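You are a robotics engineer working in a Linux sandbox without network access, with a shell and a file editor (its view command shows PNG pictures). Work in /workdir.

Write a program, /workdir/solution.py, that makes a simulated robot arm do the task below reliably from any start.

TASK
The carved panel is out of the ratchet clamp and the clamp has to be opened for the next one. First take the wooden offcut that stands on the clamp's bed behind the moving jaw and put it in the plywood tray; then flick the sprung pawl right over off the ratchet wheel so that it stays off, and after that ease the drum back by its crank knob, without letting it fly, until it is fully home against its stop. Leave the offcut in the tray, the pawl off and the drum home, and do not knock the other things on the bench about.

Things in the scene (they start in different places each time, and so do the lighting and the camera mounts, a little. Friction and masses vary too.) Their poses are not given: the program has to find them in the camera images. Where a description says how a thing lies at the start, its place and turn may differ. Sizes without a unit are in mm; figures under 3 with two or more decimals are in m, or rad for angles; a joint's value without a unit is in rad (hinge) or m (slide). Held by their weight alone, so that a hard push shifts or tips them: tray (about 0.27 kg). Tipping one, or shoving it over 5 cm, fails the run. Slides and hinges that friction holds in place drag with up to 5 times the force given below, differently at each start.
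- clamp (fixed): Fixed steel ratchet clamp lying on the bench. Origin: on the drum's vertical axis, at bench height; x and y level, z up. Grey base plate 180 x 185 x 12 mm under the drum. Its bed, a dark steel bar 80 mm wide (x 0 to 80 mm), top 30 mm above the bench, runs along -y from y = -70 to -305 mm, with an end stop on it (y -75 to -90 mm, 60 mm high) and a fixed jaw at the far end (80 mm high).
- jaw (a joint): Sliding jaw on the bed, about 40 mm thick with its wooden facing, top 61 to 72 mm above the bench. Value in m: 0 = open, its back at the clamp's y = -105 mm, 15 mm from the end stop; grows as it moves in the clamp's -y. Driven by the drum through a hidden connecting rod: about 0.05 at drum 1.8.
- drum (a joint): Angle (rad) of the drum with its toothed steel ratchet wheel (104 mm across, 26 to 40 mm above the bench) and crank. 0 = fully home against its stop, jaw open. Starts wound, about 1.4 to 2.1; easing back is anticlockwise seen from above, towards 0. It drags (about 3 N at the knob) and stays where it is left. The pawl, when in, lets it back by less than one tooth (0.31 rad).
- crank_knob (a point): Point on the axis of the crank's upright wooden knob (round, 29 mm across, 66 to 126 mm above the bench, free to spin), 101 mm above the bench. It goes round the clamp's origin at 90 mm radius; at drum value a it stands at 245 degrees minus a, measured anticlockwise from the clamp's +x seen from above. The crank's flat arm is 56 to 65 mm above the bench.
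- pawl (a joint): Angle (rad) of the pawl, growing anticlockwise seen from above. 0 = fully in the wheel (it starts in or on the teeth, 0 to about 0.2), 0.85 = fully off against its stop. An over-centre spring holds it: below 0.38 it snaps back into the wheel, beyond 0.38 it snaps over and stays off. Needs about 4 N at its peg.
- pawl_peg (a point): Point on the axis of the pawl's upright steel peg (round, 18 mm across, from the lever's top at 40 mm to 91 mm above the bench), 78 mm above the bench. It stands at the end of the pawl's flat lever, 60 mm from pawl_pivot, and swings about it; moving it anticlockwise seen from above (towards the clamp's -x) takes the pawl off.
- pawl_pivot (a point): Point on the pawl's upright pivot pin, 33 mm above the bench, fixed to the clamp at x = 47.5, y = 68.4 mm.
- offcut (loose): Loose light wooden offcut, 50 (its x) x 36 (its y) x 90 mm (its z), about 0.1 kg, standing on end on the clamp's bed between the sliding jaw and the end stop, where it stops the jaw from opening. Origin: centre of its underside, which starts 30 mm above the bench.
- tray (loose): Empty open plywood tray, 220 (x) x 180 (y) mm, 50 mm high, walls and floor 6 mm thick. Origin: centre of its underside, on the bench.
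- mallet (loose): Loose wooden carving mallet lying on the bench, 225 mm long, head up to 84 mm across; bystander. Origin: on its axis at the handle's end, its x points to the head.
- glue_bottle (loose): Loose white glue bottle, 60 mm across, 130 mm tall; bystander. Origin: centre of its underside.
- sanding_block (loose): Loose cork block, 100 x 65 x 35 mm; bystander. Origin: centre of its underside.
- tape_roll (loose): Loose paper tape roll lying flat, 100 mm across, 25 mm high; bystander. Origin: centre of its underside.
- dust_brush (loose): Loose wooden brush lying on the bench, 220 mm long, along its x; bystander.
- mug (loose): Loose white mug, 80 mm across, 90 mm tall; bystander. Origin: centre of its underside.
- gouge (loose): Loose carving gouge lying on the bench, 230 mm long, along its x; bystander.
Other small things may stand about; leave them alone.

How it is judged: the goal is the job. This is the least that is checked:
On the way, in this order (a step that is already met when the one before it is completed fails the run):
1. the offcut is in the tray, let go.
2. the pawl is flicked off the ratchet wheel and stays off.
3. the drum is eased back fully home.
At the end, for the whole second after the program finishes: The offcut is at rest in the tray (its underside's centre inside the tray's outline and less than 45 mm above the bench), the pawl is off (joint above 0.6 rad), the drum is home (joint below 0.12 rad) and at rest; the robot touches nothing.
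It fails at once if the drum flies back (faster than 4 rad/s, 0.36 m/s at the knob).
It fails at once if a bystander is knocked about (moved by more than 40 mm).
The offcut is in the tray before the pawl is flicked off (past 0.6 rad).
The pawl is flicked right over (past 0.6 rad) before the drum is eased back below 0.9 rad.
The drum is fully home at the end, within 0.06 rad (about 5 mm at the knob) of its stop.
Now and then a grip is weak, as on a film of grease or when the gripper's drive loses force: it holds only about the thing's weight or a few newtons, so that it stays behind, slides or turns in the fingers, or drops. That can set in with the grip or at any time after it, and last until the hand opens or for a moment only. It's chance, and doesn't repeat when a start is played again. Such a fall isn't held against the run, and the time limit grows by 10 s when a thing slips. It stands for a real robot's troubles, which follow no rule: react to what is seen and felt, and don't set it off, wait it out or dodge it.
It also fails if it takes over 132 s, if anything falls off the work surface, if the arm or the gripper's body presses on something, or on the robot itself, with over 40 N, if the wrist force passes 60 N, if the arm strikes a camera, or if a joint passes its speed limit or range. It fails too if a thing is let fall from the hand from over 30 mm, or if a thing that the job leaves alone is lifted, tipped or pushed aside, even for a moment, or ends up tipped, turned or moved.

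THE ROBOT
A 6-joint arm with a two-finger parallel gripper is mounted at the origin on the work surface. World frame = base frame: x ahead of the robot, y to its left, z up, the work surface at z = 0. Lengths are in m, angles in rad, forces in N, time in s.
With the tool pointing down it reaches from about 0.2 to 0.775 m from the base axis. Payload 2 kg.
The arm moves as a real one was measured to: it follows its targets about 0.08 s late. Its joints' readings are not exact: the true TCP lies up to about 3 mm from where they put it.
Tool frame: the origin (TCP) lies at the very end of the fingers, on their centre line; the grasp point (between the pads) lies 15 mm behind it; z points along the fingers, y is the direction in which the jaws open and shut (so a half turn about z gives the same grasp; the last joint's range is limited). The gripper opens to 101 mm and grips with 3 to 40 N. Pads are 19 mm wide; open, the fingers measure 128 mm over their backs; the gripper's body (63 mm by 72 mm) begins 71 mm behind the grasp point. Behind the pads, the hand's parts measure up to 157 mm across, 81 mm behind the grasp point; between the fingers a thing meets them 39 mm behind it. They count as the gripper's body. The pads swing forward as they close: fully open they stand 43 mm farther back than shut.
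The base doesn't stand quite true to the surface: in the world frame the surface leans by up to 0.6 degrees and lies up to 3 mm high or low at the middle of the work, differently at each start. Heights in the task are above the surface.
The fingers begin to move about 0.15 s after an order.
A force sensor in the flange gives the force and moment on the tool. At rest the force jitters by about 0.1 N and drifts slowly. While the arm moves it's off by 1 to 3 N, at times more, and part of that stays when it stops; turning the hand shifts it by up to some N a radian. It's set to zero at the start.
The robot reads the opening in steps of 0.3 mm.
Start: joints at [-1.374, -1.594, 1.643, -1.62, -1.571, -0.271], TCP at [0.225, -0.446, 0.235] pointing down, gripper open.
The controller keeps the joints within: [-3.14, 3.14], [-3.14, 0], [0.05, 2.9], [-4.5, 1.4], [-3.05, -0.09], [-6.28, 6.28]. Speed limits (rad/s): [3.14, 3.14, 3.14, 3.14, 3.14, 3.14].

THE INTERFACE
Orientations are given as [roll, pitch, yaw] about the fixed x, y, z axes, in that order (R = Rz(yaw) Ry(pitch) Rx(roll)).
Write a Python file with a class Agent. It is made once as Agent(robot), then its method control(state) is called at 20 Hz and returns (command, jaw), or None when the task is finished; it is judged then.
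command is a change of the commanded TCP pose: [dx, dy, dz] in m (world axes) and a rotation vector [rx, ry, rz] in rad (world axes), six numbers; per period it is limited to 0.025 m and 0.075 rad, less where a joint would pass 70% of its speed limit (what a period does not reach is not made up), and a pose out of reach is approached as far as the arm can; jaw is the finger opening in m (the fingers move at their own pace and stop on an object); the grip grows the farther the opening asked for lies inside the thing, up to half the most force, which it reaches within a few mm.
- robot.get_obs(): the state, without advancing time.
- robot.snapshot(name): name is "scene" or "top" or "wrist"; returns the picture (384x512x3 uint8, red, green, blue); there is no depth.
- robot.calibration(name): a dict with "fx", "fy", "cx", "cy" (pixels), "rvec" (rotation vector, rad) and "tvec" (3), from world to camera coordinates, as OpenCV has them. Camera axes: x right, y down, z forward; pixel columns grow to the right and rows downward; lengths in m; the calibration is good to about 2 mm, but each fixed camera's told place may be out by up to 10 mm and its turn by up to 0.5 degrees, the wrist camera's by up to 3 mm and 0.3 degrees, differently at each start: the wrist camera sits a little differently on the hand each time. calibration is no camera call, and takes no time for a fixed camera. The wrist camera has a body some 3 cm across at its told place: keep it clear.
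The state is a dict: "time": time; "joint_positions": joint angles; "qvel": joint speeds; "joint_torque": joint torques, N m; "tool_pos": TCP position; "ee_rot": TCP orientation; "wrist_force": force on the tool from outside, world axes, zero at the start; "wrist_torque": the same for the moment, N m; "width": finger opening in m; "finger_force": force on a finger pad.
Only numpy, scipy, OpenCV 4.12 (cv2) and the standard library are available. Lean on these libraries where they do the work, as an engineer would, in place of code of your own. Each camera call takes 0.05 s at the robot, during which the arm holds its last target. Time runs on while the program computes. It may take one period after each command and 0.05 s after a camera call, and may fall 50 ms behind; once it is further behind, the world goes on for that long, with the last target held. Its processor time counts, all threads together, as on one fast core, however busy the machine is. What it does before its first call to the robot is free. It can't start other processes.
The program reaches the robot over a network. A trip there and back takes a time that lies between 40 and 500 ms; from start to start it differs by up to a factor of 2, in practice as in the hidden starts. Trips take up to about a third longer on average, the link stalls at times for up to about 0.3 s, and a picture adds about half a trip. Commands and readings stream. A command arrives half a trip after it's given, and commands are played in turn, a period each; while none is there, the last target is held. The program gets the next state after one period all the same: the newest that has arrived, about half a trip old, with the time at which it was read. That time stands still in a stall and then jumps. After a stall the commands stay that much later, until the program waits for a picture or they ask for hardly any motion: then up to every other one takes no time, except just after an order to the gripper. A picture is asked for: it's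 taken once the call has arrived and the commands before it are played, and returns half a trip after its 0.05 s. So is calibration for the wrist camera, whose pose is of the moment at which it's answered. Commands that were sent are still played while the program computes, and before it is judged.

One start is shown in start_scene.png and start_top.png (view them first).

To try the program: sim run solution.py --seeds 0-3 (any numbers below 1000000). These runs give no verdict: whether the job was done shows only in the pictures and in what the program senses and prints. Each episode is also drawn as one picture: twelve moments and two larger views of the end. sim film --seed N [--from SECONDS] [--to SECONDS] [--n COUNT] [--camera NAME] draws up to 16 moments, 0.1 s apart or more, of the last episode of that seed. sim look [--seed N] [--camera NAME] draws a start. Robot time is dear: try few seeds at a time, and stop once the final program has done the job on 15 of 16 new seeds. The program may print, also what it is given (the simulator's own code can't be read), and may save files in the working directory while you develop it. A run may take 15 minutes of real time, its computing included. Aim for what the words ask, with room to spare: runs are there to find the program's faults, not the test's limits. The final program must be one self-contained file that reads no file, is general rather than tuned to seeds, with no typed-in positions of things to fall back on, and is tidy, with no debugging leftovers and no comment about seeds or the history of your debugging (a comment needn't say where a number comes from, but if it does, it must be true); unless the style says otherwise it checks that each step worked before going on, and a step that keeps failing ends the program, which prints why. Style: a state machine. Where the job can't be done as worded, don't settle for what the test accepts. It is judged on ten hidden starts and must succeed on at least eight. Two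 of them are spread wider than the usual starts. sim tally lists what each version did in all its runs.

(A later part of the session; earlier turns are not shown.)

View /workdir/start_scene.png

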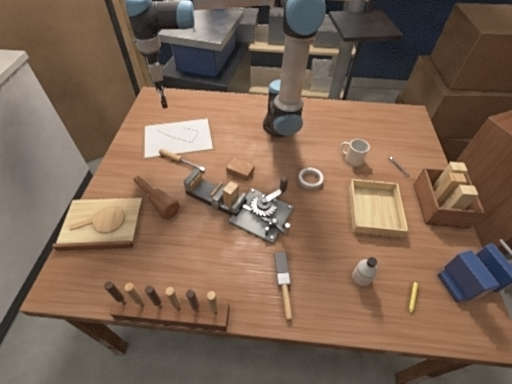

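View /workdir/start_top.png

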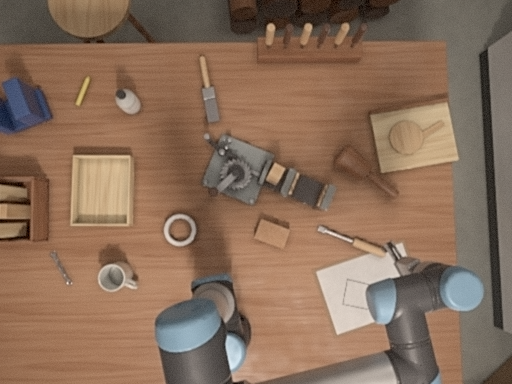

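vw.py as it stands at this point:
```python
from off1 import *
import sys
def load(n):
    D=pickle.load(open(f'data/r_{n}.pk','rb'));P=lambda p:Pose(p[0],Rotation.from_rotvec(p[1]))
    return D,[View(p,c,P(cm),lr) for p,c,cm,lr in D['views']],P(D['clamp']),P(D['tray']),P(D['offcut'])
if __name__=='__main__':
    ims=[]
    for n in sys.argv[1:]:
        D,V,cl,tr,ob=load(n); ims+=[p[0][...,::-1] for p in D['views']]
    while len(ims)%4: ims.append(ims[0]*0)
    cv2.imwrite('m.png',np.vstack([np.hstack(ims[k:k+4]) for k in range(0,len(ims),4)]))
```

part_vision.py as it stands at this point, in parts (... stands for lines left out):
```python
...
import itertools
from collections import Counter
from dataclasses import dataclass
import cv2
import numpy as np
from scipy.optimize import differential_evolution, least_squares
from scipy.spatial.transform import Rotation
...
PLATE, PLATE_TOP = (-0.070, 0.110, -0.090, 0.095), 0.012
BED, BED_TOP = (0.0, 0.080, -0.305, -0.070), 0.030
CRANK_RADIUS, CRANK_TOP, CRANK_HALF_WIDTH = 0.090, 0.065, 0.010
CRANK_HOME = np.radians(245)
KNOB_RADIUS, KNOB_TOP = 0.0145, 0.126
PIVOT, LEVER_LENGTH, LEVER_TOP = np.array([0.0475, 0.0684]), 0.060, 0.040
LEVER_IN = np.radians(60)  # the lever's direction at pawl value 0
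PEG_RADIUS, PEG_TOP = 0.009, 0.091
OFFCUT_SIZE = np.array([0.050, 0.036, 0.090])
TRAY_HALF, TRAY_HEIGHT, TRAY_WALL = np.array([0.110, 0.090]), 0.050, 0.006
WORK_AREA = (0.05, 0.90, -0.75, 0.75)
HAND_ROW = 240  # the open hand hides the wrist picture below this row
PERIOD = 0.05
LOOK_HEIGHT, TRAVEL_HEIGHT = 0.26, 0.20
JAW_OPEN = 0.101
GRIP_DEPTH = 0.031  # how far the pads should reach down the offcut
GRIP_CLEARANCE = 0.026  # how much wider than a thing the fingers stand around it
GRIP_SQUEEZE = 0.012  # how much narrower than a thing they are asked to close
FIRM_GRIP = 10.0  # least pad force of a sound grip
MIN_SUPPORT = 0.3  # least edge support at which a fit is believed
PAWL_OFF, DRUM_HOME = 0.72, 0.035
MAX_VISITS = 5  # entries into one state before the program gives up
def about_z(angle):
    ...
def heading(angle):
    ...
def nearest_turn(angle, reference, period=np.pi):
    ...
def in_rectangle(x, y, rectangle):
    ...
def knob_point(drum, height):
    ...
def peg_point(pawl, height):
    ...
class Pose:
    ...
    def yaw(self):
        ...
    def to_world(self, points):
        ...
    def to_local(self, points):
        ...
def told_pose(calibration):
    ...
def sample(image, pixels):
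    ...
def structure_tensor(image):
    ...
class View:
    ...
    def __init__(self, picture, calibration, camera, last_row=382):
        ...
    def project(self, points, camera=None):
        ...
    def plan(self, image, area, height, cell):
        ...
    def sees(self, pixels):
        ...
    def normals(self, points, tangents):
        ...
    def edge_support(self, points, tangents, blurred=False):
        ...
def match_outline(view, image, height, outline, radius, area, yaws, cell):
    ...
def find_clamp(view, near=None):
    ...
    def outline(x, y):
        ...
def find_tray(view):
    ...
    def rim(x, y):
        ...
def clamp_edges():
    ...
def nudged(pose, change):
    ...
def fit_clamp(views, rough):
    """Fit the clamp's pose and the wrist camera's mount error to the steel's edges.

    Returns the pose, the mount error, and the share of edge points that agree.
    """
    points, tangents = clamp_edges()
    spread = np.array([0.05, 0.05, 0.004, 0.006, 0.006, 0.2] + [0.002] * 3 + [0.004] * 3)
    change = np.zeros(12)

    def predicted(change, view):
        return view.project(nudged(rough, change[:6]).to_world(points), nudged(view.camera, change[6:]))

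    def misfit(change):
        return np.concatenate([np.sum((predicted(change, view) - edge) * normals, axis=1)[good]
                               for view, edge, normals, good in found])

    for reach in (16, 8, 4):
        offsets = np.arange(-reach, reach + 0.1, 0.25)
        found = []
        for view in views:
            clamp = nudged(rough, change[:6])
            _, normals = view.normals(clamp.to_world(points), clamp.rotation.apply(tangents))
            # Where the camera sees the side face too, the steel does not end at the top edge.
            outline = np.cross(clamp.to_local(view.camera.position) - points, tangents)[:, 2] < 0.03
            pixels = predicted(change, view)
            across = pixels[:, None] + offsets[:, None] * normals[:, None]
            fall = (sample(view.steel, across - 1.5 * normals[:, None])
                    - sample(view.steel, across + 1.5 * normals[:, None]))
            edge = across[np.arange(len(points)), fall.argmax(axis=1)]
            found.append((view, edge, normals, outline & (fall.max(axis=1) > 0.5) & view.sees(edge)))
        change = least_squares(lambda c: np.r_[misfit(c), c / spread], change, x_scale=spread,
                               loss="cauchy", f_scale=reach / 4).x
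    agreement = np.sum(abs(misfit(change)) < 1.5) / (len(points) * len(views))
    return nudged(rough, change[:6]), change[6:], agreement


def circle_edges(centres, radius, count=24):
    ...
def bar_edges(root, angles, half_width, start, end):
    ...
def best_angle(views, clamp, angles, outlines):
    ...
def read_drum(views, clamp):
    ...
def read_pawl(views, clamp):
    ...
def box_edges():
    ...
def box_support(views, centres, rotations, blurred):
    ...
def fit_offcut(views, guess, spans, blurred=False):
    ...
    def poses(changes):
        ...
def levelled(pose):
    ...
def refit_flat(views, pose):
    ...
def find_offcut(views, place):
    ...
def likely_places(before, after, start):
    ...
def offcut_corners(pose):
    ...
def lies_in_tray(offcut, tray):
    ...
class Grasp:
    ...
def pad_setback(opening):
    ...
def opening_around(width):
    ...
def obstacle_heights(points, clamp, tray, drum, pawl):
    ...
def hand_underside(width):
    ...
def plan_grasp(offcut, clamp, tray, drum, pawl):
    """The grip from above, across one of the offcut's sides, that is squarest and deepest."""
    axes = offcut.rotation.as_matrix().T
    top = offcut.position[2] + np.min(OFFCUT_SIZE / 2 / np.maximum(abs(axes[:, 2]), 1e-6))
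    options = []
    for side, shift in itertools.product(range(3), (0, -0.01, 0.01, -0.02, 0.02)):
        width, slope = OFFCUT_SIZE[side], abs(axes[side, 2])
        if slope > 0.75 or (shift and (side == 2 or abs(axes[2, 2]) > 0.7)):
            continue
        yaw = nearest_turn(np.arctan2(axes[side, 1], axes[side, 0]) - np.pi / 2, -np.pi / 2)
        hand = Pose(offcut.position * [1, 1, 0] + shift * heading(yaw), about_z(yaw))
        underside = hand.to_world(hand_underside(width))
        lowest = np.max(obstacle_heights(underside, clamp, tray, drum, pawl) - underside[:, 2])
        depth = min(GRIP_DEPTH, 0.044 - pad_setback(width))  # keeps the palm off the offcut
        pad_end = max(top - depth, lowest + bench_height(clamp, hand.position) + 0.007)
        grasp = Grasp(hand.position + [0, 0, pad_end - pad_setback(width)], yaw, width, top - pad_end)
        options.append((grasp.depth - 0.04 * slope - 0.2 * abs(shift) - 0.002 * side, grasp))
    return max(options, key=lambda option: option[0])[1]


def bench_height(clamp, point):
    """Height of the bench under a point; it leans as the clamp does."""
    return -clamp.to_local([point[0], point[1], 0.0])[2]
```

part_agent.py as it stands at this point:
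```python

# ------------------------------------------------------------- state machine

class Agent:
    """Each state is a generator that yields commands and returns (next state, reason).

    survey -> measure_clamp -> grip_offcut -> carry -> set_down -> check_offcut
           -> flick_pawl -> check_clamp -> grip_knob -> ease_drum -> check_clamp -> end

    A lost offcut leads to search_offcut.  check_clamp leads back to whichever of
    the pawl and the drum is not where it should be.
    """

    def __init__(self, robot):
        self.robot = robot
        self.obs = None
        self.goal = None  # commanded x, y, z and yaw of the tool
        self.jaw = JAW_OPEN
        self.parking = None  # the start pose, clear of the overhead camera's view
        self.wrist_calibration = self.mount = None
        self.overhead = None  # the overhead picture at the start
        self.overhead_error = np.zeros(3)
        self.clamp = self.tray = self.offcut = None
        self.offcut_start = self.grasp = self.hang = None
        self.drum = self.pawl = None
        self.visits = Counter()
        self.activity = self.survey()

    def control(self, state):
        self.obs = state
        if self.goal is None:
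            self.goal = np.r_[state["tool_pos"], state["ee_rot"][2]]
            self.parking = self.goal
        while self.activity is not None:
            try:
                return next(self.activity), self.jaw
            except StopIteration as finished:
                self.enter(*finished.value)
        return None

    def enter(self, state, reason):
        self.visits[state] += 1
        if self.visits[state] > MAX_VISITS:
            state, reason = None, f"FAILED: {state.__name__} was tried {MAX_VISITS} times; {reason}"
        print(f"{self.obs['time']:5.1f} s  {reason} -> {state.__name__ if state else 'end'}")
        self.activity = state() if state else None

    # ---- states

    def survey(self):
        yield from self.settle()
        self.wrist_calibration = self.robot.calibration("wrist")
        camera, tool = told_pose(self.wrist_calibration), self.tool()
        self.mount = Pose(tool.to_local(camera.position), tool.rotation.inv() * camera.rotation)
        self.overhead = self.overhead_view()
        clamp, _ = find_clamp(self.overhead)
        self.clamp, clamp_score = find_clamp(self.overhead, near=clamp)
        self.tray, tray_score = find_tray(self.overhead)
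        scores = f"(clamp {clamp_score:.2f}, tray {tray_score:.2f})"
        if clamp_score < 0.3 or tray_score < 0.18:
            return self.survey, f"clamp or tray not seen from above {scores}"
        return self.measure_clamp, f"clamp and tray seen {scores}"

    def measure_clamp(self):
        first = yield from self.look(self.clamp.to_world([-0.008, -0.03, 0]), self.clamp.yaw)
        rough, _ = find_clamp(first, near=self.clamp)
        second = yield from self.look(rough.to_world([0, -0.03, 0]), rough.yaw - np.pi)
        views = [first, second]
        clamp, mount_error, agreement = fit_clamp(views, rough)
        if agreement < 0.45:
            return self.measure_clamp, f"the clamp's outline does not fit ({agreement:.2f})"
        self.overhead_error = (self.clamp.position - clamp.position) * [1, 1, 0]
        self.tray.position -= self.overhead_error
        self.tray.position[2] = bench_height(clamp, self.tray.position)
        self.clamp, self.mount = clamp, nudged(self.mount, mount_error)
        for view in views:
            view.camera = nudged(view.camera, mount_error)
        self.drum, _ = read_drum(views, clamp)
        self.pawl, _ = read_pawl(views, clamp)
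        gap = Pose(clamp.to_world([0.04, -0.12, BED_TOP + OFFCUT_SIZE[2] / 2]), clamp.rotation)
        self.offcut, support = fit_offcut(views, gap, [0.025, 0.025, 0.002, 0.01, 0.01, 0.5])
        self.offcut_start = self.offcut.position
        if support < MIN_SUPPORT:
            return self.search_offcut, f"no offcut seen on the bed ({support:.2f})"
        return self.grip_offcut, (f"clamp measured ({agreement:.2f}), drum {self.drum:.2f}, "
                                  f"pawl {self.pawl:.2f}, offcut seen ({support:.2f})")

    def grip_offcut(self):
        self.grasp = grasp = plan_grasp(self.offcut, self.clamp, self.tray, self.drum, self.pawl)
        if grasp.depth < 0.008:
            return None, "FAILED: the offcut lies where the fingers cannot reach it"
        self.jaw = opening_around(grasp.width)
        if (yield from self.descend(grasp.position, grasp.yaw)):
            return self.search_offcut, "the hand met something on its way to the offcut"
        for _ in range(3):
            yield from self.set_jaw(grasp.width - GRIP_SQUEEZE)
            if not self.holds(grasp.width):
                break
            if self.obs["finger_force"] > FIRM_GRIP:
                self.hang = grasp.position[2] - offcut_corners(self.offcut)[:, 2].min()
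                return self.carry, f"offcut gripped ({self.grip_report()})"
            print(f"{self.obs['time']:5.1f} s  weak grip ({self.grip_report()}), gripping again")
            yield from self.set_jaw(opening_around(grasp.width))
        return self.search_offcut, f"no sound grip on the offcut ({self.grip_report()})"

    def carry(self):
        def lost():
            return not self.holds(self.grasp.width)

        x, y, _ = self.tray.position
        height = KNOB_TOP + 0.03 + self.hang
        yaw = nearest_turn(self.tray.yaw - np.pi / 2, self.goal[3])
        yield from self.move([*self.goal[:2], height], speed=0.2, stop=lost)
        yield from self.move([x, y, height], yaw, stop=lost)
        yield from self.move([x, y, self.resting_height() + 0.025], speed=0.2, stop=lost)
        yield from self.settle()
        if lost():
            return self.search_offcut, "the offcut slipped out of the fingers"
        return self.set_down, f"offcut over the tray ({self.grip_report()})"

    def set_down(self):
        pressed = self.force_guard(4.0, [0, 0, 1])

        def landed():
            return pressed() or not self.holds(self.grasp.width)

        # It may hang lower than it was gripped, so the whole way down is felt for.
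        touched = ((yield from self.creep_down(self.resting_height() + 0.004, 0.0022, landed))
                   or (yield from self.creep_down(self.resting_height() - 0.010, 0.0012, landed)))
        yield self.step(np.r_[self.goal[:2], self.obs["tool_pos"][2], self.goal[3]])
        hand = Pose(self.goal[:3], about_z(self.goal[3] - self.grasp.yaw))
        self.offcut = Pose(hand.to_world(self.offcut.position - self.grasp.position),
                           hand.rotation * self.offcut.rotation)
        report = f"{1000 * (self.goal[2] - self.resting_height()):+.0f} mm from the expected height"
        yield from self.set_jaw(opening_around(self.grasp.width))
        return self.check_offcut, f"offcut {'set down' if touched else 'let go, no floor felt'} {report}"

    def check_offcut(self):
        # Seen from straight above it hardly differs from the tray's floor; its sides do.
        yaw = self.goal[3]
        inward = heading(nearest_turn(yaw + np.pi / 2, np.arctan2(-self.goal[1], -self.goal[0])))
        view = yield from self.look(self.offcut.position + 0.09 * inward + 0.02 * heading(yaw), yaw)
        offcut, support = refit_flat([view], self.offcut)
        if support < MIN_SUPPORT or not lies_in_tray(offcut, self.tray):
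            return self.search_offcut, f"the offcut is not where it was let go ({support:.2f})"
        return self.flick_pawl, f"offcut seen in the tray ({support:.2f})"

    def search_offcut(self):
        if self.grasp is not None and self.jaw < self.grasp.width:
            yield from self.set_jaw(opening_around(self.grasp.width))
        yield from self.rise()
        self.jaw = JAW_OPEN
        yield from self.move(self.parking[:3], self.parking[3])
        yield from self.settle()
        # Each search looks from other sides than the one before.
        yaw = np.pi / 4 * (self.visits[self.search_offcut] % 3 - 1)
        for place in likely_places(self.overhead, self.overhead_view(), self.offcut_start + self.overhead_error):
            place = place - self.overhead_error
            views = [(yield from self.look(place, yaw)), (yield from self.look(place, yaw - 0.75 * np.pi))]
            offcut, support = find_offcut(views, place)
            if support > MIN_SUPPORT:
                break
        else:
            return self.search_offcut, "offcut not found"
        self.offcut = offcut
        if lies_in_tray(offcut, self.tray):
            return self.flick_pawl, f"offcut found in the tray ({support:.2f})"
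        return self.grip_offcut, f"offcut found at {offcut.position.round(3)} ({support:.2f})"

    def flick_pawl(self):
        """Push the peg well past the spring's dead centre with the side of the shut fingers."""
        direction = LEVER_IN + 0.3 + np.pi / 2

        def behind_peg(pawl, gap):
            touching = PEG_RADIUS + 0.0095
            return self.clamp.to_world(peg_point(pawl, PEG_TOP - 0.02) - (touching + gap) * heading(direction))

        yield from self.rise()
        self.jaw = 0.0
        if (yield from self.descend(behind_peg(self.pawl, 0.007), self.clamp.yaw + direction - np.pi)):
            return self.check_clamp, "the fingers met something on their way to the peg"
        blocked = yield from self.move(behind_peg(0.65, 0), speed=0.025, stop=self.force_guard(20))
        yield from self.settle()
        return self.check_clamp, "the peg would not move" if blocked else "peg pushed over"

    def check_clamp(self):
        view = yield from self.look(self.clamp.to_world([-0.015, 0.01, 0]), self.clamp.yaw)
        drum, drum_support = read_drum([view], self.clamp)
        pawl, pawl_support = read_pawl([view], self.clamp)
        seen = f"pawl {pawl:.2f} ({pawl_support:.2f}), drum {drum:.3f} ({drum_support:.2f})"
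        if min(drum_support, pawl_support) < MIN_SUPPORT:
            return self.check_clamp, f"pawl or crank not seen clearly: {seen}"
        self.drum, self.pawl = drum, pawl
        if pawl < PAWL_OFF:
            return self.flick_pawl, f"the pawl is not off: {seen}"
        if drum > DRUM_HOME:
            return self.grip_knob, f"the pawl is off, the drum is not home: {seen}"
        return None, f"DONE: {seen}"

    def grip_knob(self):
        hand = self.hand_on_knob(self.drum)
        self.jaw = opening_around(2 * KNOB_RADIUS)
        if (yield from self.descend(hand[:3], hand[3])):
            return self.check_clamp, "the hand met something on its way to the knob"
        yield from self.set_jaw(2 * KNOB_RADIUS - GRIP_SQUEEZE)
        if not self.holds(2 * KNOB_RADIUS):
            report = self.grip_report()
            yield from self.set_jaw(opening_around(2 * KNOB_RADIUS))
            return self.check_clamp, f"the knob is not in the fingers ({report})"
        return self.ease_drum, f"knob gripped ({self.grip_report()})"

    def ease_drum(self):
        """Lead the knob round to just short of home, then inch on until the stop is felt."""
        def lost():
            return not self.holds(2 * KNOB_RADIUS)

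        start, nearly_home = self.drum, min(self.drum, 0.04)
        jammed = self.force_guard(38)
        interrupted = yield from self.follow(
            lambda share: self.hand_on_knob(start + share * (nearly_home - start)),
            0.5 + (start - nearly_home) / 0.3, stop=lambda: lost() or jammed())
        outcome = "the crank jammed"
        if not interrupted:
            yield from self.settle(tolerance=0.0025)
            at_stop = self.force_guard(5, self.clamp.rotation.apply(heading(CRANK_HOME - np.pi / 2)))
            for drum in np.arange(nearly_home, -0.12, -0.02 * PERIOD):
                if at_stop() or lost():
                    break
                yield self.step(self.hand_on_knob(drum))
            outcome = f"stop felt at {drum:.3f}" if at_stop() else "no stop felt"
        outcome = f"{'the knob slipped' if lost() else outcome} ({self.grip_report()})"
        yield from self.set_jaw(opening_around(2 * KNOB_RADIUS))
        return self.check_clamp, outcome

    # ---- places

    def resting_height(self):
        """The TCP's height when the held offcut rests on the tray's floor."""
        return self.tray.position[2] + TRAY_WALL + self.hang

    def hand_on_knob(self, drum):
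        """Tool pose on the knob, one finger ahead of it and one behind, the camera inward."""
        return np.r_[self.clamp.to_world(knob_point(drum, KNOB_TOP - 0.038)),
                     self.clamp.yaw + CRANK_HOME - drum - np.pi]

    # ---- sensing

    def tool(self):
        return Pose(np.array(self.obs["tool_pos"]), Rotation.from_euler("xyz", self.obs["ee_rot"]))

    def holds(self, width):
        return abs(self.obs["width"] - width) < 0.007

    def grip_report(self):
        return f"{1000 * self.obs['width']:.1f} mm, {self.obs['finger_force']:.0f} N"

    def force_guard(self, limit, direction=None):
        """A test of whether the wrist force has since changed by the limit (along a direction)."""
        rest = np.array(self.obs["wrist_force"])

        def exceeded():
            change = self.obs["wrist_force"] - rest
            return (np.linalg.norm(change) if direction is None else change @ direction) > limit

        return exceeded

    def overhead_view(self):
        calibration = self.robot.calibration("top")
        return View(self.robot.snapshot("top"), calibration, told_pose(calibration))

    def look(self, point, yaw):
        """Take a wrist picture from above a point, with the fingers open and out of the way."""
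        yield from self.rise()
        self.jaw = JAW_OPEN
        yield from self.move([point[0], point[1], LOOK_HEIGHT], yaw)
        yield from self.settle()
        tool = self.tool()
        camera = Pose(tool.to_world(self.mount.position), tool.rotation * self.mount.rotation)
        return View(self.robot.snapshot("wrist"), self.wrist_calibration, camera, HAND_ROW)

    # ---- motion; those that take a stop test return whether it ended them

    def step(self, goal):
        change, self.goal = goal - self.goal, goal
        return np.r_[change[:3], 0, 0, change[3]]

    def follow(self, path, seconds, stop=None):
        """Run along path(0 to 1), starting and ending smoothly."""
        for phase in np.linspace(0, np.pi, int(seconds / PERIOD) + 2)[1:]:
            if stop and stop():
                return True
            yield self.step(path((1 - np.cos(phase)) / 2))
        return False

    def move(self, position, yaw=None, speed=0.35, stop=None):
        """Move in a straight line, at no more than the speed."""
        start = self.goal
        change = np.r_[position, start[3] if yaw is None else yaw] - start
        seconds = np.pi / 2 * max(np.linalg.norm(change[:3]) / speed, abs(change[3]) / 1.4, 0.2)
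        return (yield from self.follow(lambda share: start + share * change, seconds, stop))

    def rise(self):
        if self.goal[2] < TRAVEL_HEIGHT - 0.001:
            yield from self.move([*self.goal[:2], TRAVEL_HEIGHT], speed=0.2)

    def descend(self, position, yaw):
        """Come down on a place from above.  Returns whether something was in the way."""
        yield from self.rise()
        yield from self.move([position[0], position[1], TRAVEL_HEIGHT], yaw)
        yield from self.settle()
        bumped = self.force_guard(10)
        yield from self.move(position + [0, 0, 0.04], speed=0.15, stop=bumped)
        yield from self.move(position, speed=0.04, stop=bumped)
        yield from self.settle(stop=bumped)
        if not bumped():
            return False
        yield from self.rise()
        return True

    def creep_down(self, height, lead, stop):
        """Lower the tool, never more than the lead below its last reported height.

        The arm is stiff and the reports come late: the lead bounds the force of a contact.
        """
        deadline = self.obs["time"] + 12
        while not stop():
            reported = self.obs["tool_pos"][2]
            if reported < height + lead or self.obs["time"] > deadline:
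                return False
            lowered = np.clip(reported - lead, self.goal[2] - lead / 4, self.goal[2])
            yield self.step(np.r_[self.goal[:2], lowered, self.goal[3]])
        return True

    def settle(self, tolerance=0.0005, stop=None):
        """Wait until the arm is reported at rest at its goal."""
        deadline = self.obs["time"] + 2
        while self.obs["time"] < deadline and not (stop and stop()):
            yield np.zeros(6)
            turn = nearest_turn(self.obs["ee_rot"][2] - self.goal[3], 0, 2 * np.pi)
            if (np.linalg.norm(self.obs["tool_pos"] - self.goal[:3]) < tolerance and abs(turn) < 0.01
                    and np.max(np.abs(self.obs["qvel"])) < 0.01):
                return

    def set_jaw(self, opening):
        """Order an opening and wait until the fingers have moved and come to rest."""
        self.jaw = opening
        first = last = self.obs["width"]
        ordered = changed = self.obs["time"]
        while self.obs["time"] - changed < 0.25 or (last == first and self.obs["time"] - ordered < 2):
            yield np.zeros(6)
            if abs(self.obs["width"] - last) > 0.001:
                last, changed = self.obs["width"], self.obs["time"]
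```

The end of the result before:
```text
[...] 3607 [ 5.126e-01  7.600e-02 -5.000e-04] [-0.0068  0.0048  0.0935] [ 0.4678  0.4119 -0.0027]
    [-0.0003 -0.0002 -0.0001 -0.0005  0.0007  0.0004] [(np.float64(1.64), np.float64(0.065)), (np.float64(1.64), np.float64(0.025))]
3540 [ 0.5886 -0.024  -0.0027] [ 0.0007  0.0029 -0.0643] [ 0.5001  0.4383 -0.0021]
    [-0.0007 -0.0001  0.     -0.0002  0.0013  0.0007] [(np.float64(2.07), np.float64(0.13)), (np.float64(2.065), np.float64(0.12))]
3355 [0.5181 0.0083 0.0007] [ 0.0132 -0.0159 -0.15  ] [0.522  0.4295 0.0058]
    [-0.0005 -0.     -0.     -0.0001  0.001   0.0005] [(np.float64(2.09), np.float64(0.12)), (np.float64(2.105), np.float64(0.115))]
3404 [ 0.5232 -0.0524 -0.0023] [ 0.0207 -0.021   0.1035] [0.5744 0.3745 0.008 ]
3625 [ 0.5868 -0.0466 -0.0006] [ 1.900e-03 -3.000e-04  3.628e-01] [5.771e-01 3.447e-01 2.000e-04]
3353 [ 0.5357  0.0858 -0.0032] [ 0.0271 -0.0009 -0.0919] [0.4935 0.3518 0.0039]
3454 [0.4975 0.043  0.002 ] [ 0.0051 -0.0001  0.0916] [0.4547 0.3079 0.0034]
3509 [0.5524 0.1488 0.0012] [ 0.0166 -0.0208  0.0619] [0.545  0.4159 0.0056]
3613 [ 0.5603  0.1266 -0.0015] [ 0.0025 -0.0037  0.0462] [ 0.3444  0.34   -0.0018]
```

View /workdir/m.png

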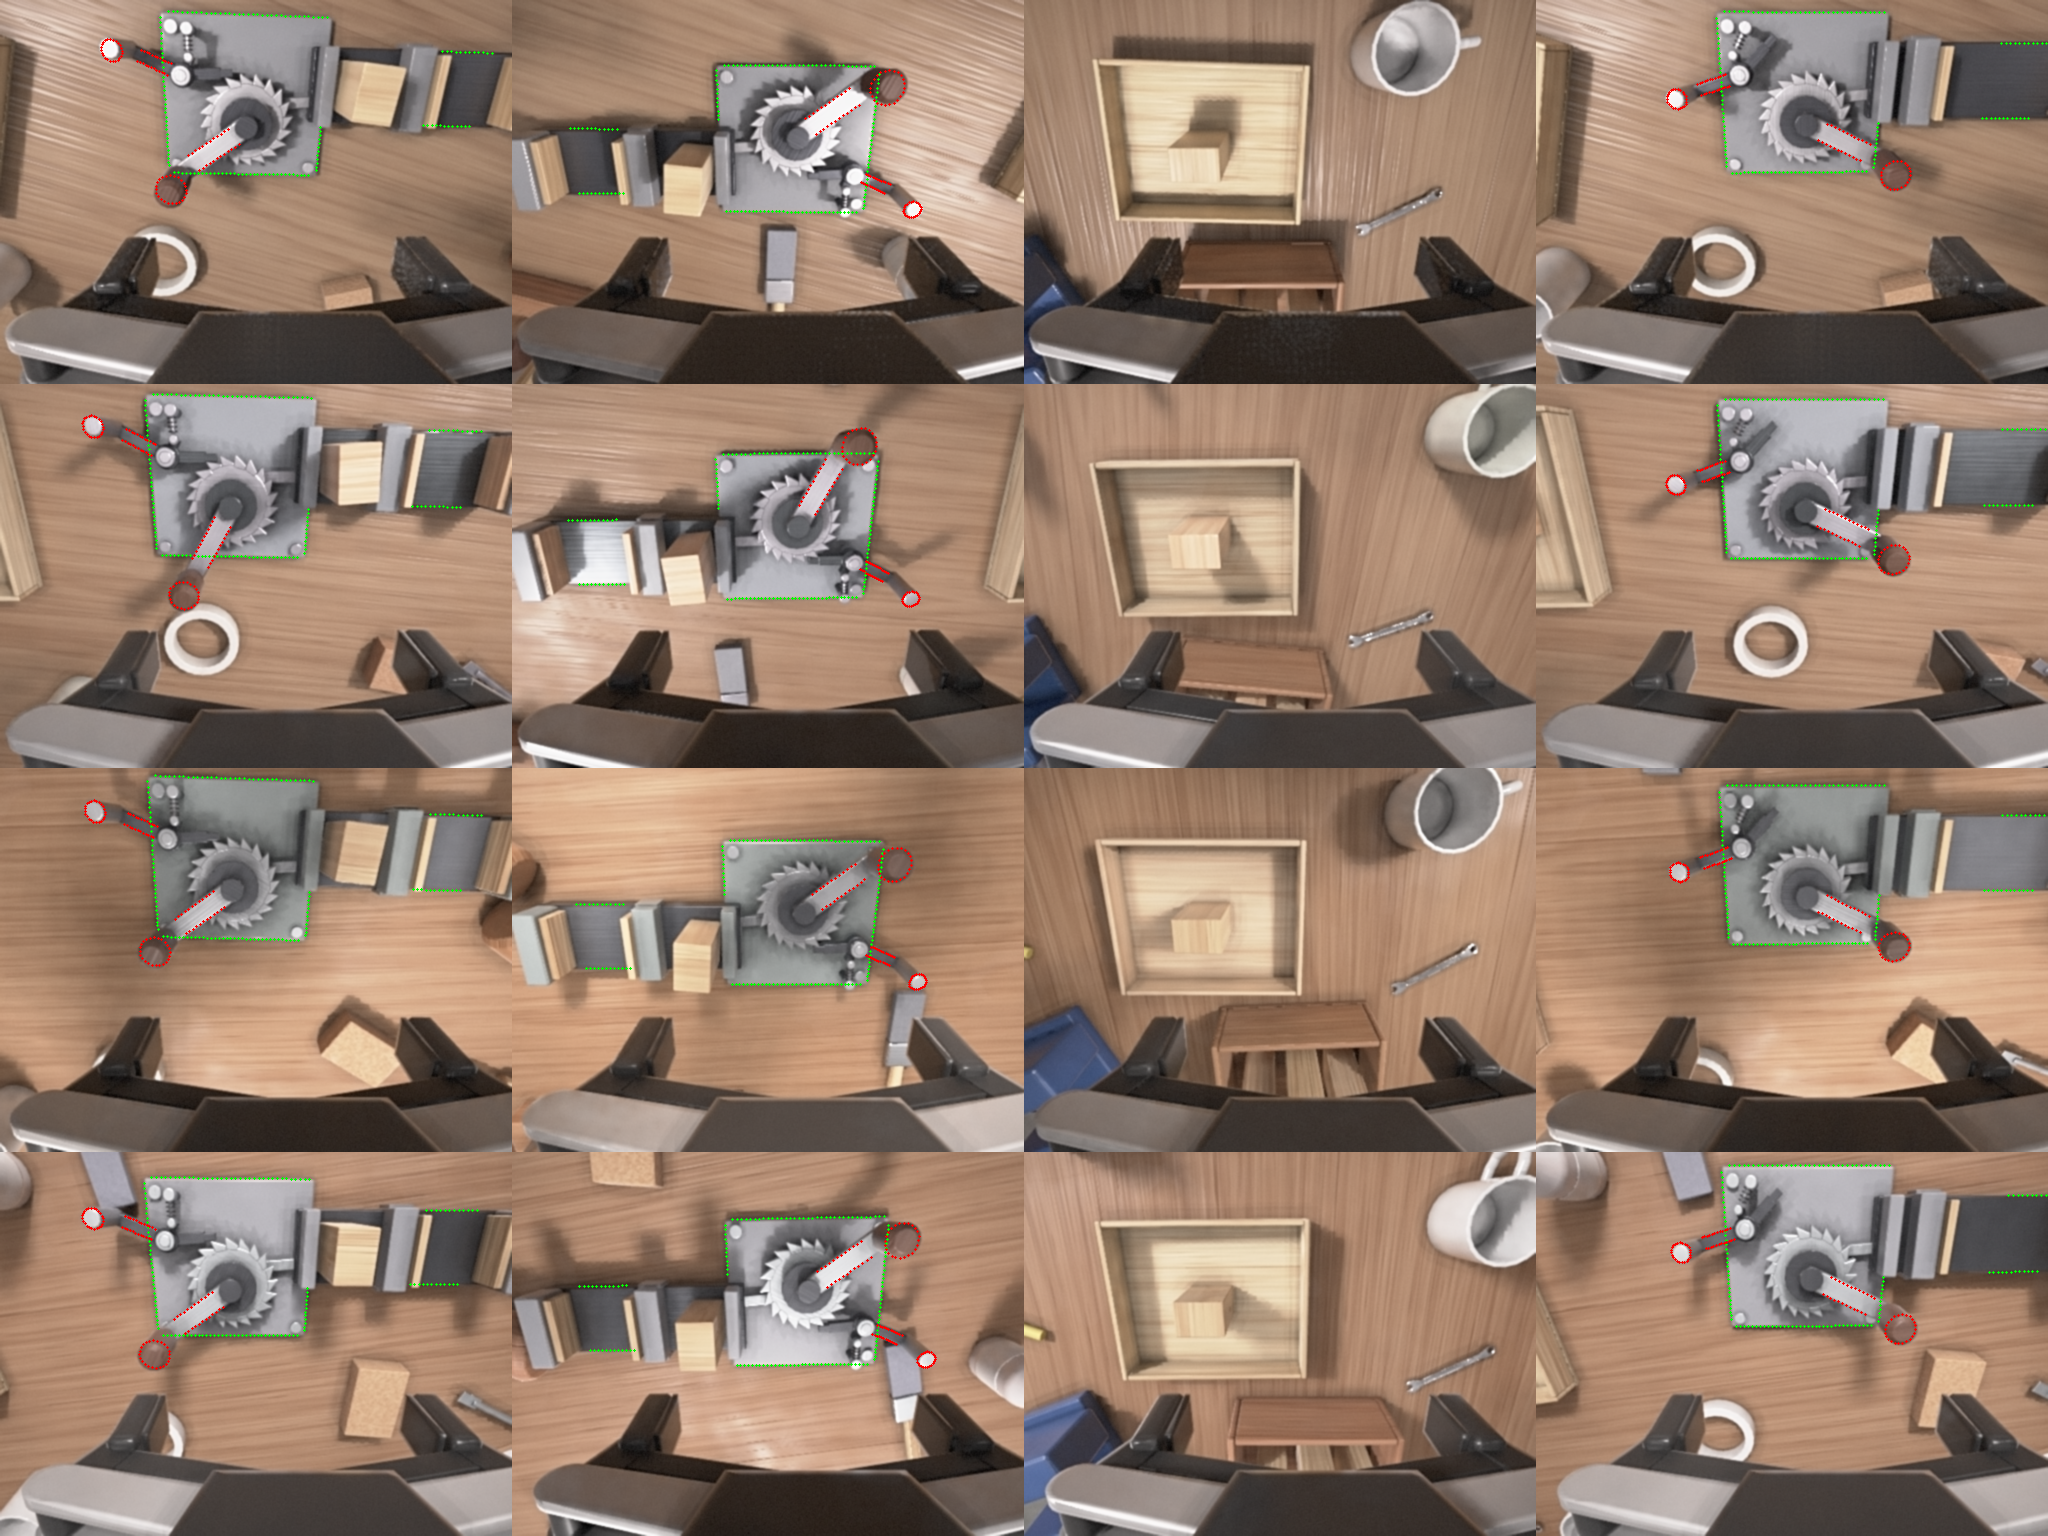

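```bash
cd /workdir; python3 - <<'E'
s=open('part_vision.py').read()
s=s.replace('''    spread = np.array([0.05, 0.05, 0.004, 0.006, 0.006, 0.2] + [0.002] * 3 + [0.004] * 3)
    change = np.zeros(12)

    def predicted(change, view):
        return view.project(nudged(rough, change[:6]).to_world(points), nudged(view.camera, change[6:]))
''','''    spread = np.array([0.05, 0.05, 0.003, 0.2] + [0.002] * 3 + [0.004] * 3)
    change = np.zeros(10)  # of the clamp's x, y, z and yaw, then of the mount

    def clamp_pose(change):
        # The bench's lean is too slight to be told from these pictures: the clamp is taken as level.
        return nudged(rough, np.r_[change[:3], 0, 0, change[3]])

    def predicted(change, view):
        return view.project(clamp_pose(change).to_world(points), nudged(view.camera, change[4:]))
''').replace("clamp = nudged(rough, change[:6])","clamp = clamp_pose(change)").replace("return nudged(rough, change[:6]), change[6:], agreement","return clamp_pose(change), change[4:], agreement")
s=s.replace("lowest + bench_height(clamp, hand.position) + 0.007","clamp.position[2] + lowest + 0.008")
s=s[:s.index("\ndef bench_height")]
open('part_vision.py','w').write(s)
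s=open('part_agent.py').read()
s=s.replace("bench_height(clamp, self.tray.position)","clamp.position[2]")
s=s.replace("self.drum = self.pawl = None","self.drum = self.pawl = None\n        self.floor_felt = False\n        self.free_force = None  # the wrist force just before the knob is gripped")
a=s.index("        touched = ((");b=s.index("        yield self.step(np.r_[self.goal[:2], self.obs")
s=s[:a]+'''        yield from self.creep_down(self.resting_height() + 0.004, 0.0022, landed)
        yield from self.creep_down(self.resting_height() - 0.012, 0.0012, landed)
        self.floor_felt = pressed() and self.holds(self.grasp.width)
'''+s[b:]
s=s.replace('''        report = f"{1000 * (self.goal[2] - self.resting_height()):+.0f} mm from the expected height"
''','''        report = (f"{'floor felt' if self.floor_felt else 'no floor felt'}, "
                  f"{1000 * (self.goal[2] - self.resting_height()):+.0f} mm from the expected height")
''').replace('''f"offcut {'set down' if touched else 'let go, no floor felt'} {report}"''','''f"offcut let go ({report})"''')
s=s.replace('''        if support < MIN_SUPPORT or not lies_in_tray(offcut, self.tray):''','''        needed = 0.7 * MIN_SUPPORT if self.floor_felt else MIN_SUPPORT
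        if support < needed or not lies_in_tray(offcut, self.tray):''')
a=s.index("        deadline = self.obs[\"time\"] + 12");b=s.index("    def settle")
s=s[:a]+'''        deadline = self.obs["time"] + 12
        while not stop() and self.obs["tool_pos"][2] > height + lead and self.obs["time"] < deadline:
            lowered = np.clip(self.obs["tool_pos"][2] - lead, self.goal[2] - lead / 4, self.goal[2])
            yield self.step(np.r_[self.goal[:2], lowered, self.goal[3]])

'''+s[b:]
s=s.replace("# ---- motion; those that take a stop test return whether it ended them","# ---- motion")
s=s.replace('"""Run along path(0 to 1), starting and ending smoothly."""','"""Run along path(0 to 1), starting and ending smoothly.  Returns whether stop() ended it."""')
s=s.replace('''        yield from self.set_jaw(2 * KNOB_RADIUS - GRIP_SQUEEZE)
''','''        self.free_force = np.array(self.obs["wrist_force"])
        yield from self.set_jaw(2 * KNOB_RADIUS - GRIP_SQUEEZE)
''')
s=s.replace('''        start, nearly_home = self.drum, min(self.drum, 0.04)
        jammed = self.force_guard(38)
        interrupted = yield from self.follow(
            lambda share: self.hand_on_knob(start + share * (nearly_home - start)),
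''','''        def yielding_hand(drum):
            """The hand's pose on the arc, giving way slowly to radial and vertical force."""
            hand = self.hand_on_knob(drum)
            across = np.array([heading(hand[3]), [0, 0, 1]])
            force = across @ (self.obs["wrist_force"] - self.free_force)
            give[:] = np.clip(give + 6e-5 * PERIOD * (force - np.clip(force, -4, 4)), -0.005, 0.005)
            return hand + np.r_[give @ across, 0]

        give = np.zeros(2)
        start, nearly_home = self.drum, min(self.drum, 0.04)
        jammed = self.force_guard(38)
        interrupted = yield from self.follow(
            lambda share: yielding_hand(start + share * (nearly_home - start)),
''').replace("yield self.step(self.hand_on_knob(drum))","yield self.step(yielding_hand(drum))")
open('part_agent.py','w').write(s)
E
python3 - <<'E'
from vw import *
for n in (3182,3607,3540,3355,3404,3625,3353,3454,3509,3613):
    D,V,cl,tr,ob=load(n)
    cl=Pose(cl.position,about_z(cl.yaw)); c,m,a=fit_clamp(V[1:3],cl)
    for v in V[1:]: v.camera=nudged(v.camera,m)
    print(n,(c.position-cl.position).round(4),c.position[2].round(4),m.round(4),round(a,2),np.round([(read_drum([v],c)[0],read_pawl([v],c)[0]) for v in V[1:3]+V[-1:]],3).tolist())
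E
cat part_vision.py part_agent.py part_debug.py > dbg.py; sim run dbg.py --seeds 24,2,50,58
```

```text
3182 [-0.      0.0003  0.0001] -0.0002 [ 0.0053  0.0003  0.0002  0.0007 -0.0119 -0.0007] 0.82 [[2.03, 0.13], [2.05, 0.12], [-0.01, 0.86]]
3607 [ 0.     -0.0001  0.    ] -0.0005 [-0.0008 -0.0007 -0.0002 -0.0017  0.0017  0.0008] 0.86 [[1.65, 0.05], [1.65, 0.025], [-0.005, 0.83]]
3540 [ 0.  0. -0.] -0.0028 [-0.0007 -0.0003 -0.0001 -0.0007  0.0014  0.0007] 0.85 [[2.075, 0.135], [2.075, 0.11], [0.02, 0.84]]
3355 [-0.      0.0002  0.0002] 0.0008 [ 0.0011  0.0004  0.0002  0.001  -0.0024 -0.001 ] 0.85 [[2.06, 0.13], [2.08, 0.12], [-0.01, 0.86]]
3404 [0.     0.0003 0.    ] -0.0023 [ 0.0021  0.0013  0.0004  0.0029 -0.0044 -0.0012] 0.84 [[1.74, 0.135], [1.765, 0.135], [-0.2, -0.15]]
3625 [-0.      0.     -0.0001] -0.0006 [-0.0004  0.0007  0.0002  0.0016  0.0008  0.0005] 0.8 [[1.65, 0.07], [1.655, 0.065], [-0.2, -0.15]]
3353 [ 0.      0.0003 -0.0001] -0.0033 [ 0.0009  0.0003  0.0001  0.0004 -0.0019 -0.0008] 0.8 [[1.875, 0.02], [1.905, 0.045], [-0.2, -0.15]]
3454 [-0.      0.0001  0.    ] 0.002 [-0.0002  0.0003  0.0001  0.0005  0.0004  0.0002] 0.81 [[1.78, 0.12], [1.8, 0.13], [1.78, 0.115]]
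3509 [-0.      0.0002  0.0002] 0.0013 [ 0.0012  0.001   0.0004  0.0023 -0.0024 -0.001 ] 0.79 [[1.83, 0.175], [1.855, 0.135], [-0.2, -0.15]]
3613 [ 0.      0.     -0.0001] -0.0016 [ 0.0002  0.0003  0.0001  0.0008 -0.0004 -0.0002] 0.85 [[1.635, 0.065], [1.65, 0.05], [2.56, 0.23]]
seed 24: ran (58.32 s, 0.48 s of it while the program computed)
  peaks (forces smoothed over 0.04 s; joint_speed as a share of its limit): {'wrist_N': 24.43, 'joint_speed': 0.57}
  printed:
      0.0 s  clamp and tray seen (clamp 0.66, tray 0.36) -> measure_clamp
      8.2 s  clamp measured (0.81), drum 2.04, pawl 0.14, offcut seen (0.72) -> grip_offcut
     14.5 s  offcut gripped (49.7 mm, 22 N) -> carry
     19.1 s  offcut over the tray (49.7 mm, 22 N) -> set_down
     23.7 s  offcut let go (floor felt, +5 mm from the expected height) -> check_offcut
     25.7 s  offcut seen in the tray (0.38) -> flick_pawl
     33.9 s  peg pushed over -> check_clamp
     36.1 s  the pawl is off, the drum is not home: pawl 0.86 (0.70), drum 2.030 (0.65) -> grip_knob
     41.5 s  knob gripped (28.4 mm, 19 N) -> ease_drum
     53.9 s  stop felt at -0.038 (28.4 mm, 19 N) -> check_clamp
     56.5 s  DONE: pawl 0.87 (0.69), drum -0.010 (0.56) -> end
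    /workdir/data/r_3182.pk
seed 2: ran (56.51 s, 0.42 s of it while the program computed)
  peaks (forces smoothed over 0.04 s; joint_speed as a share of its limit): {'wrist_N': 18.09, 'joint_speed': 0.52}
  printed:
      0.0 s  clamp and tray seen (clamp 0.60, tray 0.48) -> measure_clamp
      7.7 s  clamp measured (0.80), drum 1.77, pawl 0.14, offcut seen (0.62) -> grip_offcut
     13.8 s  offcut gripped (49.7 mm, 23 N) -> carry
     18.7 s  offcut over the tray (49.7 mm, 22 N) -> set_down
     23.5 s  offcut let go (floor felt, +2 mm from the expected height) -> check_offcut
     25.6 s  offcut seen in the tray (0.56) -> flick_pawl
     33.8 s  peg pushed over -> check_clamp
     35.9 s  the pawl is off, the drum is not home: pawl 0.86 (0.66), drum 1.745 (0.60) -> grip_knob
     40.9 s  knob gripped (28.4 mm, 19 N) -> ease_drum
     52.1 s  stop felt at -0.037 (28.4 mm, 19 N) -> check_clamp
     54.7 s  DONE: pawl 0.85 (0.66), drum -0.005 (0.61) -> end
    /workdir/data/r_3378.pk
seed 50: ran (56.84 s, 0.5 s of it while the program computed)
  peaks (forces smoothed over 0.04 s; joint_speed as a share of its limit): {'wrist_N': 15.51, 'joint_speed': 0.52}
  printed:
      0.0 s  clamp and tray seen (clamp 0.72, tray 0.55) -> measure_clamp
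      8.2 s  clamp measured (0.82), drum 1.63, pawl 0.07, offcut seen (0.71) -> grip_offcut
     14.3 s  offcut gripped (49.7 mm, 22 N) -> carry
     18.6 s  offcut over the tray (49.7 mm, 22 N) -> set_down
     22.9 s  offcut let go (floor felt, +5 mm from the expected height) -> check_offcut
     24.9 s  offcut seen in the tray (0.43) -> flick_pawl
     34.1 s  peg pushed over -> check_clamp
     36.3 s  the pawl is off, the drum is not home: pawl 0.87 (0.59), drum 1.600 (0.67) -> grip_knob
     41.3 s  knob gripped (28.4 mm, 19 N) -> ease_drum
     52.3 s  stop felt at -0.042 (28.4 mm, 19 N) -> check_clamp
     55.0 s  DONE: pawl 0.86 (0.58), drum -0.005 (0.59) -> end
    /workdir/data/r_3127.pk
seed 58: ran (59.4 s, 0.65 s of it while the program computed)
  peaks (forces smoothed over 0.04 s; joint_speed as a share of its limit): {'wrist_N': 23.53, 'joint_speed': 0.52}
  printed:
      0.0 s  clamp and tray seen (clamp 0.58, tray 0.49) -> measure_clamp
      8.0 s  clamp measured (0.82), drum 2.07, pawl 0.11, offcut seen (0.72) -> grip_offcut
     14.3 s  offcut gripped (49.7 mm, 20 N) -> carry
     19.2 s  offcut over the tray (49.7 mm, 20 N) -> set_down
     23.8 s  offcut let go (floor felt, +4 mm from the expected height) -> check_offcut
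     25.8 s  offcut seen in the tray (0.43) -> flick_pawl
     34.4 s  peg pushed over -> check_clamp
     36.6 s  the pawl is off, the drum is not home: pawl 0.84 (0.55), drum 2.055 (0.65) -> grip_knob
     42.2 s  knob gripped (28.4 mm, 19 N) -> ease_drum
     54.9 s  stop felt at -0.045 (28.4 mm, 20 N) -> check_clamp
     57.6 s  DONE: pawl 0.84 (0.51), drum -0.005 (0.64) -> end
    /workdir/data/r_3429.pk
seed 2 drawn, picture: /workdir/pics/film_21_2.png
seed 24 drawn, picture: /workdir/pics/film_21_24.png
seed 50 drawn, picture: /workdir/pics/film_21_50.png
seed 58 drawn, picture: /workdir/pics/film_21_58.png
4 run
```

```bash
cd /workdir; python3 - <<'E'
s=open('part_agent.py').read()
s=s.replace("self.floor_felt = False\n","self.floor_felt = self.stop_felt = False\n")
s=s.replace("self.resting_height() + 0.004, 0.0022","self.resting_height() + 0.007, 0.0022")
s=s.replace("if drum > DRUM_HOME:","if drum > DRUM_HOME or not self.stop_felt:")
s=s.replace('''        outcome = "the crank jammed"
''','''        self.stop_felt, outcome = False, "the crank jammed"
''').replace('''            outcome = f"stop felt at {drum:.3f}" if at_stop() else "no stop felt"''','''            self.stop_felt = at_stop()
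            outcome = f"stop felt at {drum:.3f}" if self.stop_felt else "no stop felt"''')
open('part_agent.py','w').write(s)
E
cat > part_drop.py <<'E'

# test only: let go of the offcut on the way, and end with an overhead picture
_B2=Agent
class Agent(_B2):
    dropped=False
    def carry(s):
        g=super().carry()
        start=s.goal.copy(); frac=FRAC
        try:
            while True:
                c=next(g)
                d=np.linalg.norm(s.goal[:2]-start[:2])/np.linalg.norm(s.tray.position[:2]-start[:2])
                if not s.dropped and d>frac and s.goal[2]>0.14:
                    s.dropped=True; s.jaw=0.062; print('DROP',frac)
                yield c
        except StopIteration as e: return e.value
    parked=False
    def enter(s,state,reason):
        if state is None and not s.parked: s.parked=True; state=s.park
        super().enter(state,reason)
    def park(s):
        yield from s.rise()
        yield from s.move(s.parking[:3],s.parking[3]); yield from s.settle(); s.overhead_view()
        return None,'parked'
E
mk(){ (cat part_vision.py part_agent.py; echo "FRAC=$1"; cat part_drop.py part_debug.py) > $2; }
mk 0.42 drop.py; sim run drop.py --seeds 6; mk 0.93 drop2.py; sim run drop2.py --seeds 0,18; mk 9 park.py; sim run park.py --seeds 7,8
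```

```text
seed 6: ran (83.78 s, 2.23 s of it while the program computed)
  peaks (forces smoothed over 0.04 s; joint_speed as a share of its limit): {'wrist_N': 23.96, 'joint_speed': 0.52}
  printed:
      0.0 s  clamp and tray seen (clamp 0.61, tray 0.58) -> measure_clamp
      8.2 s  clamp measured (0.81), drum 1.80, pawl 0.12, offcut seen (0.72) -> grip_offcut
     14.7 s  offcut gripped (49.7 mm, 21 N) -> carry
    DROP 0.42
     17.6 s  the offcut slipped out of the fingers -> search_offcut
     28.8 s  offcut found at [0.411 0.179 0.039] (0.63) -> grip_offcut
     36.8 s  offcut gripped (90.6 mm, 26 N) -> carry
     40.1 s  offcut over the tray (90.3 mm, 37 N) -> set_down
     45.4 s  offcut let go (floor felt, +5 mm from the expected height) -> check_offcut
     47.7 s  offcut seen in the tray (0.25) -> flick_pawl
     56.0 s  peg pushed over -> check_clamp
     58.2 s  the pawl is off, the drum is not home: pawl 0.84 (0.61), drum 1.765 (0.71) -> grip_knob
     63.6 s  knob gripped (28.4 mm, 19 N) -> ease_drum
     75.6 s  stop felt at -0.049 (28.4 mm, 19 N) -> check_clamp
     78.4 s  DONE: pawl 0.84 (0.61), drum -0.005 (0.65) -> park
     81.8 s  parked -> end
    /workdir/data/r_3454.pk
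seed 6 drawn, picture: /workdir/pics/film_22_6.png
1 run
seed 0: ran (71.2 s, 1.96 s of it while the program computed)
  peaks (forces smoothed over 0.04 s; joint_speed as a share of its limit): {'wrist_N': 22.61, 'joint_speed': 0.51}
  printed:
      0.0 s  clamp and tray seen (clamp 0.72, tray 0.52) -> measure_clamp
      8.9 s  clamp measured (0.80), drum 1.75, pawl 0.13, offcut seen (0.69) -> grip_offcut
     15.4 s  offcut gripped (49.7 mm, 22 N) -> carry
    DROP 0.93
     19.0 s  the offcut slipped out of the fingers -> search_offcut
     32.6 s  offcut found in the tray (0.39) -> flick_pawl
     43.0 s  peg pushed over -> check_clamp
     45.2 s  the pawl is off, the drum is not home: pawl 0.87 (0.68), drum 1.715 (0.59) -> grip_knob
     50.6 s  knob gripped (28.4 mm, 19 N) -> ease_drum
     62.5 s  stop felt at -0.048 (28.4 mm, 20 N) -> check_clamp
     65.2 s  DONE: pawl 0.87 (0.68), drum -0.010 (0.57) -> park
     69.2 s  parked -> end
    /workdir/data/r_3627.pk
seed 18: ran (67.46 s, 2.2 s of it while the program computed)
  peaks (forces smoothed over 0.04 s; joint_speed as a share of its limit): {'wrist_N': 19.93, 'joint_speed': 0.58}
  printed:
      0.0 s  clamp and tray seen (clamp 0.72, tray 0.55) -> measure_clamp
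      8.0 s  clamp measured (0.82), drum 2.01, pawl 0.12, offcut seen (0.68) -> grip_offcut
     14.3 s  offcut gripped (49.7 mm, 21 N) -> carry
    DROP 0.93
     17.9 s  the offcut slipped out of the fingers -> search_offcut
     30.4 s  offcut found in the tray (0.41) -> flick_pawl
     40.4 s  peg pushed over -> check_clamp
     42.5 s  the pawl is off, the drum is not home: pawl 0.87 (0.57), drum 1.995 (0.57) -> grip_knob
     47.8 s  knob gripped (28.4 mm, 20 N) -> ease_drum
     59.7 s  stop felt at -0.033 (28.4 mm, 20 N) -> check_clamp
     62.3 s  DONE: pawl 0.88 (0.56), drum 0.010 (0.60) -> park
     65.7 s  parked -> end
    /workdir/data/r_3588.pk
seed 0 drawn, picture: /workdir/pics/film_24_0.png
seed 18 drawn, picture: /workdir/pics/film_24_18.png
2 run
seed 7: ran (64.71 s, 0.38 s of it while the program computed)
  peaks (forces smoothed over 0.04 s; joint_speed as a share of its limit): {'wrist_N': 16.21, 'joint_speed': 0.51}
  printed:
      0.0 s  clamp and tray seen (clamp 0.69, tray 0.59) -> measure_clamp
      9.0 s  clamp measured (0.80), drum 1.84, pawl 0.17, offcut seen (0.75) -> grip_offcut
     15.9 s  offcut gripped (49.7 mm, 22 N) -> carry
     20.2 s  offcut over the tray (49.7 mm, 21 N) -> set_down
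     26.0 s  offcut let go (floor felt, +5 mm from the expected height) -> check_offcut
     28.1 s  offcut seen in the tray (0.45) -> flick_pawl
     36.3 s  peg pushed over -> check_clamp
     38.6 s  the pawl is off, the drum is not home: pawl 0.86 (0.61), drum 1.830 (0.62) -> grip_knob
     44.4 s  knob gripped (28.4 mm, 19 N) -> ease_drum
     55.8 s  stop felt at -0.029 (28.4 mm, 19 N) -> check_clamp
     58.6 s  DONE: pawl 0.86 (0.60), drum -0.005 (0.57) -> park
     62.7 s  parked -> end
    /workdir/data/r_3509.pk
seed 8: ran (67.24 s, 0.35 s of it while the program computed)
  peaks (forces smoothed over 0.04 s; joint_speed as a share of its limit): {'wrist_N': 24.29, 'joint_speed': 0.49}
  printed:
      0.0 s  clamp and tray seen (clamp 0.71, tray 0.61) -> measure_clamp
      9.0 s  clamp measured (0.85), drum 1.65, pawl 0.06, offcut seen (0.60) -> grip_offcut
     15.8 s  offcut gripped (49.7 mm, 22 N) -> carry
     20.2 s  offcut over the tray (49.7 mm, 22 N) -> set_down
     27.7 s  offcut let go (floor felt, +2 mm from the expected height) -> check_offcut
     29.9 s  offcut seen in the tray (0.40) -> flick_pawl
     39.0 s  peg pushed over -> check_clamp
     41.3 s  the pawl is off, the drum is not home: pawl 0.85 (0.67), drum 1.635 (0.59) -> grip_knob
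     46.9 s  knob gripped (28.4 mm, 19 N) -> ease_drum
     58.3 s  stop felt at -0.042 (28.4 mm, 20 N) -> check_clamp
     61.1 s  DONE: pawl 0.84 (0.65), drum 0.010 (0.64) -> park
     65.2 s  parked -> end
    /workdir/data/r_3613.pk
seed 7 drawn, picture: /workdir/pics/film_26_7.png
seed 8 drawn, picture: /workdir/pics/film_26_8.png
2 run
```

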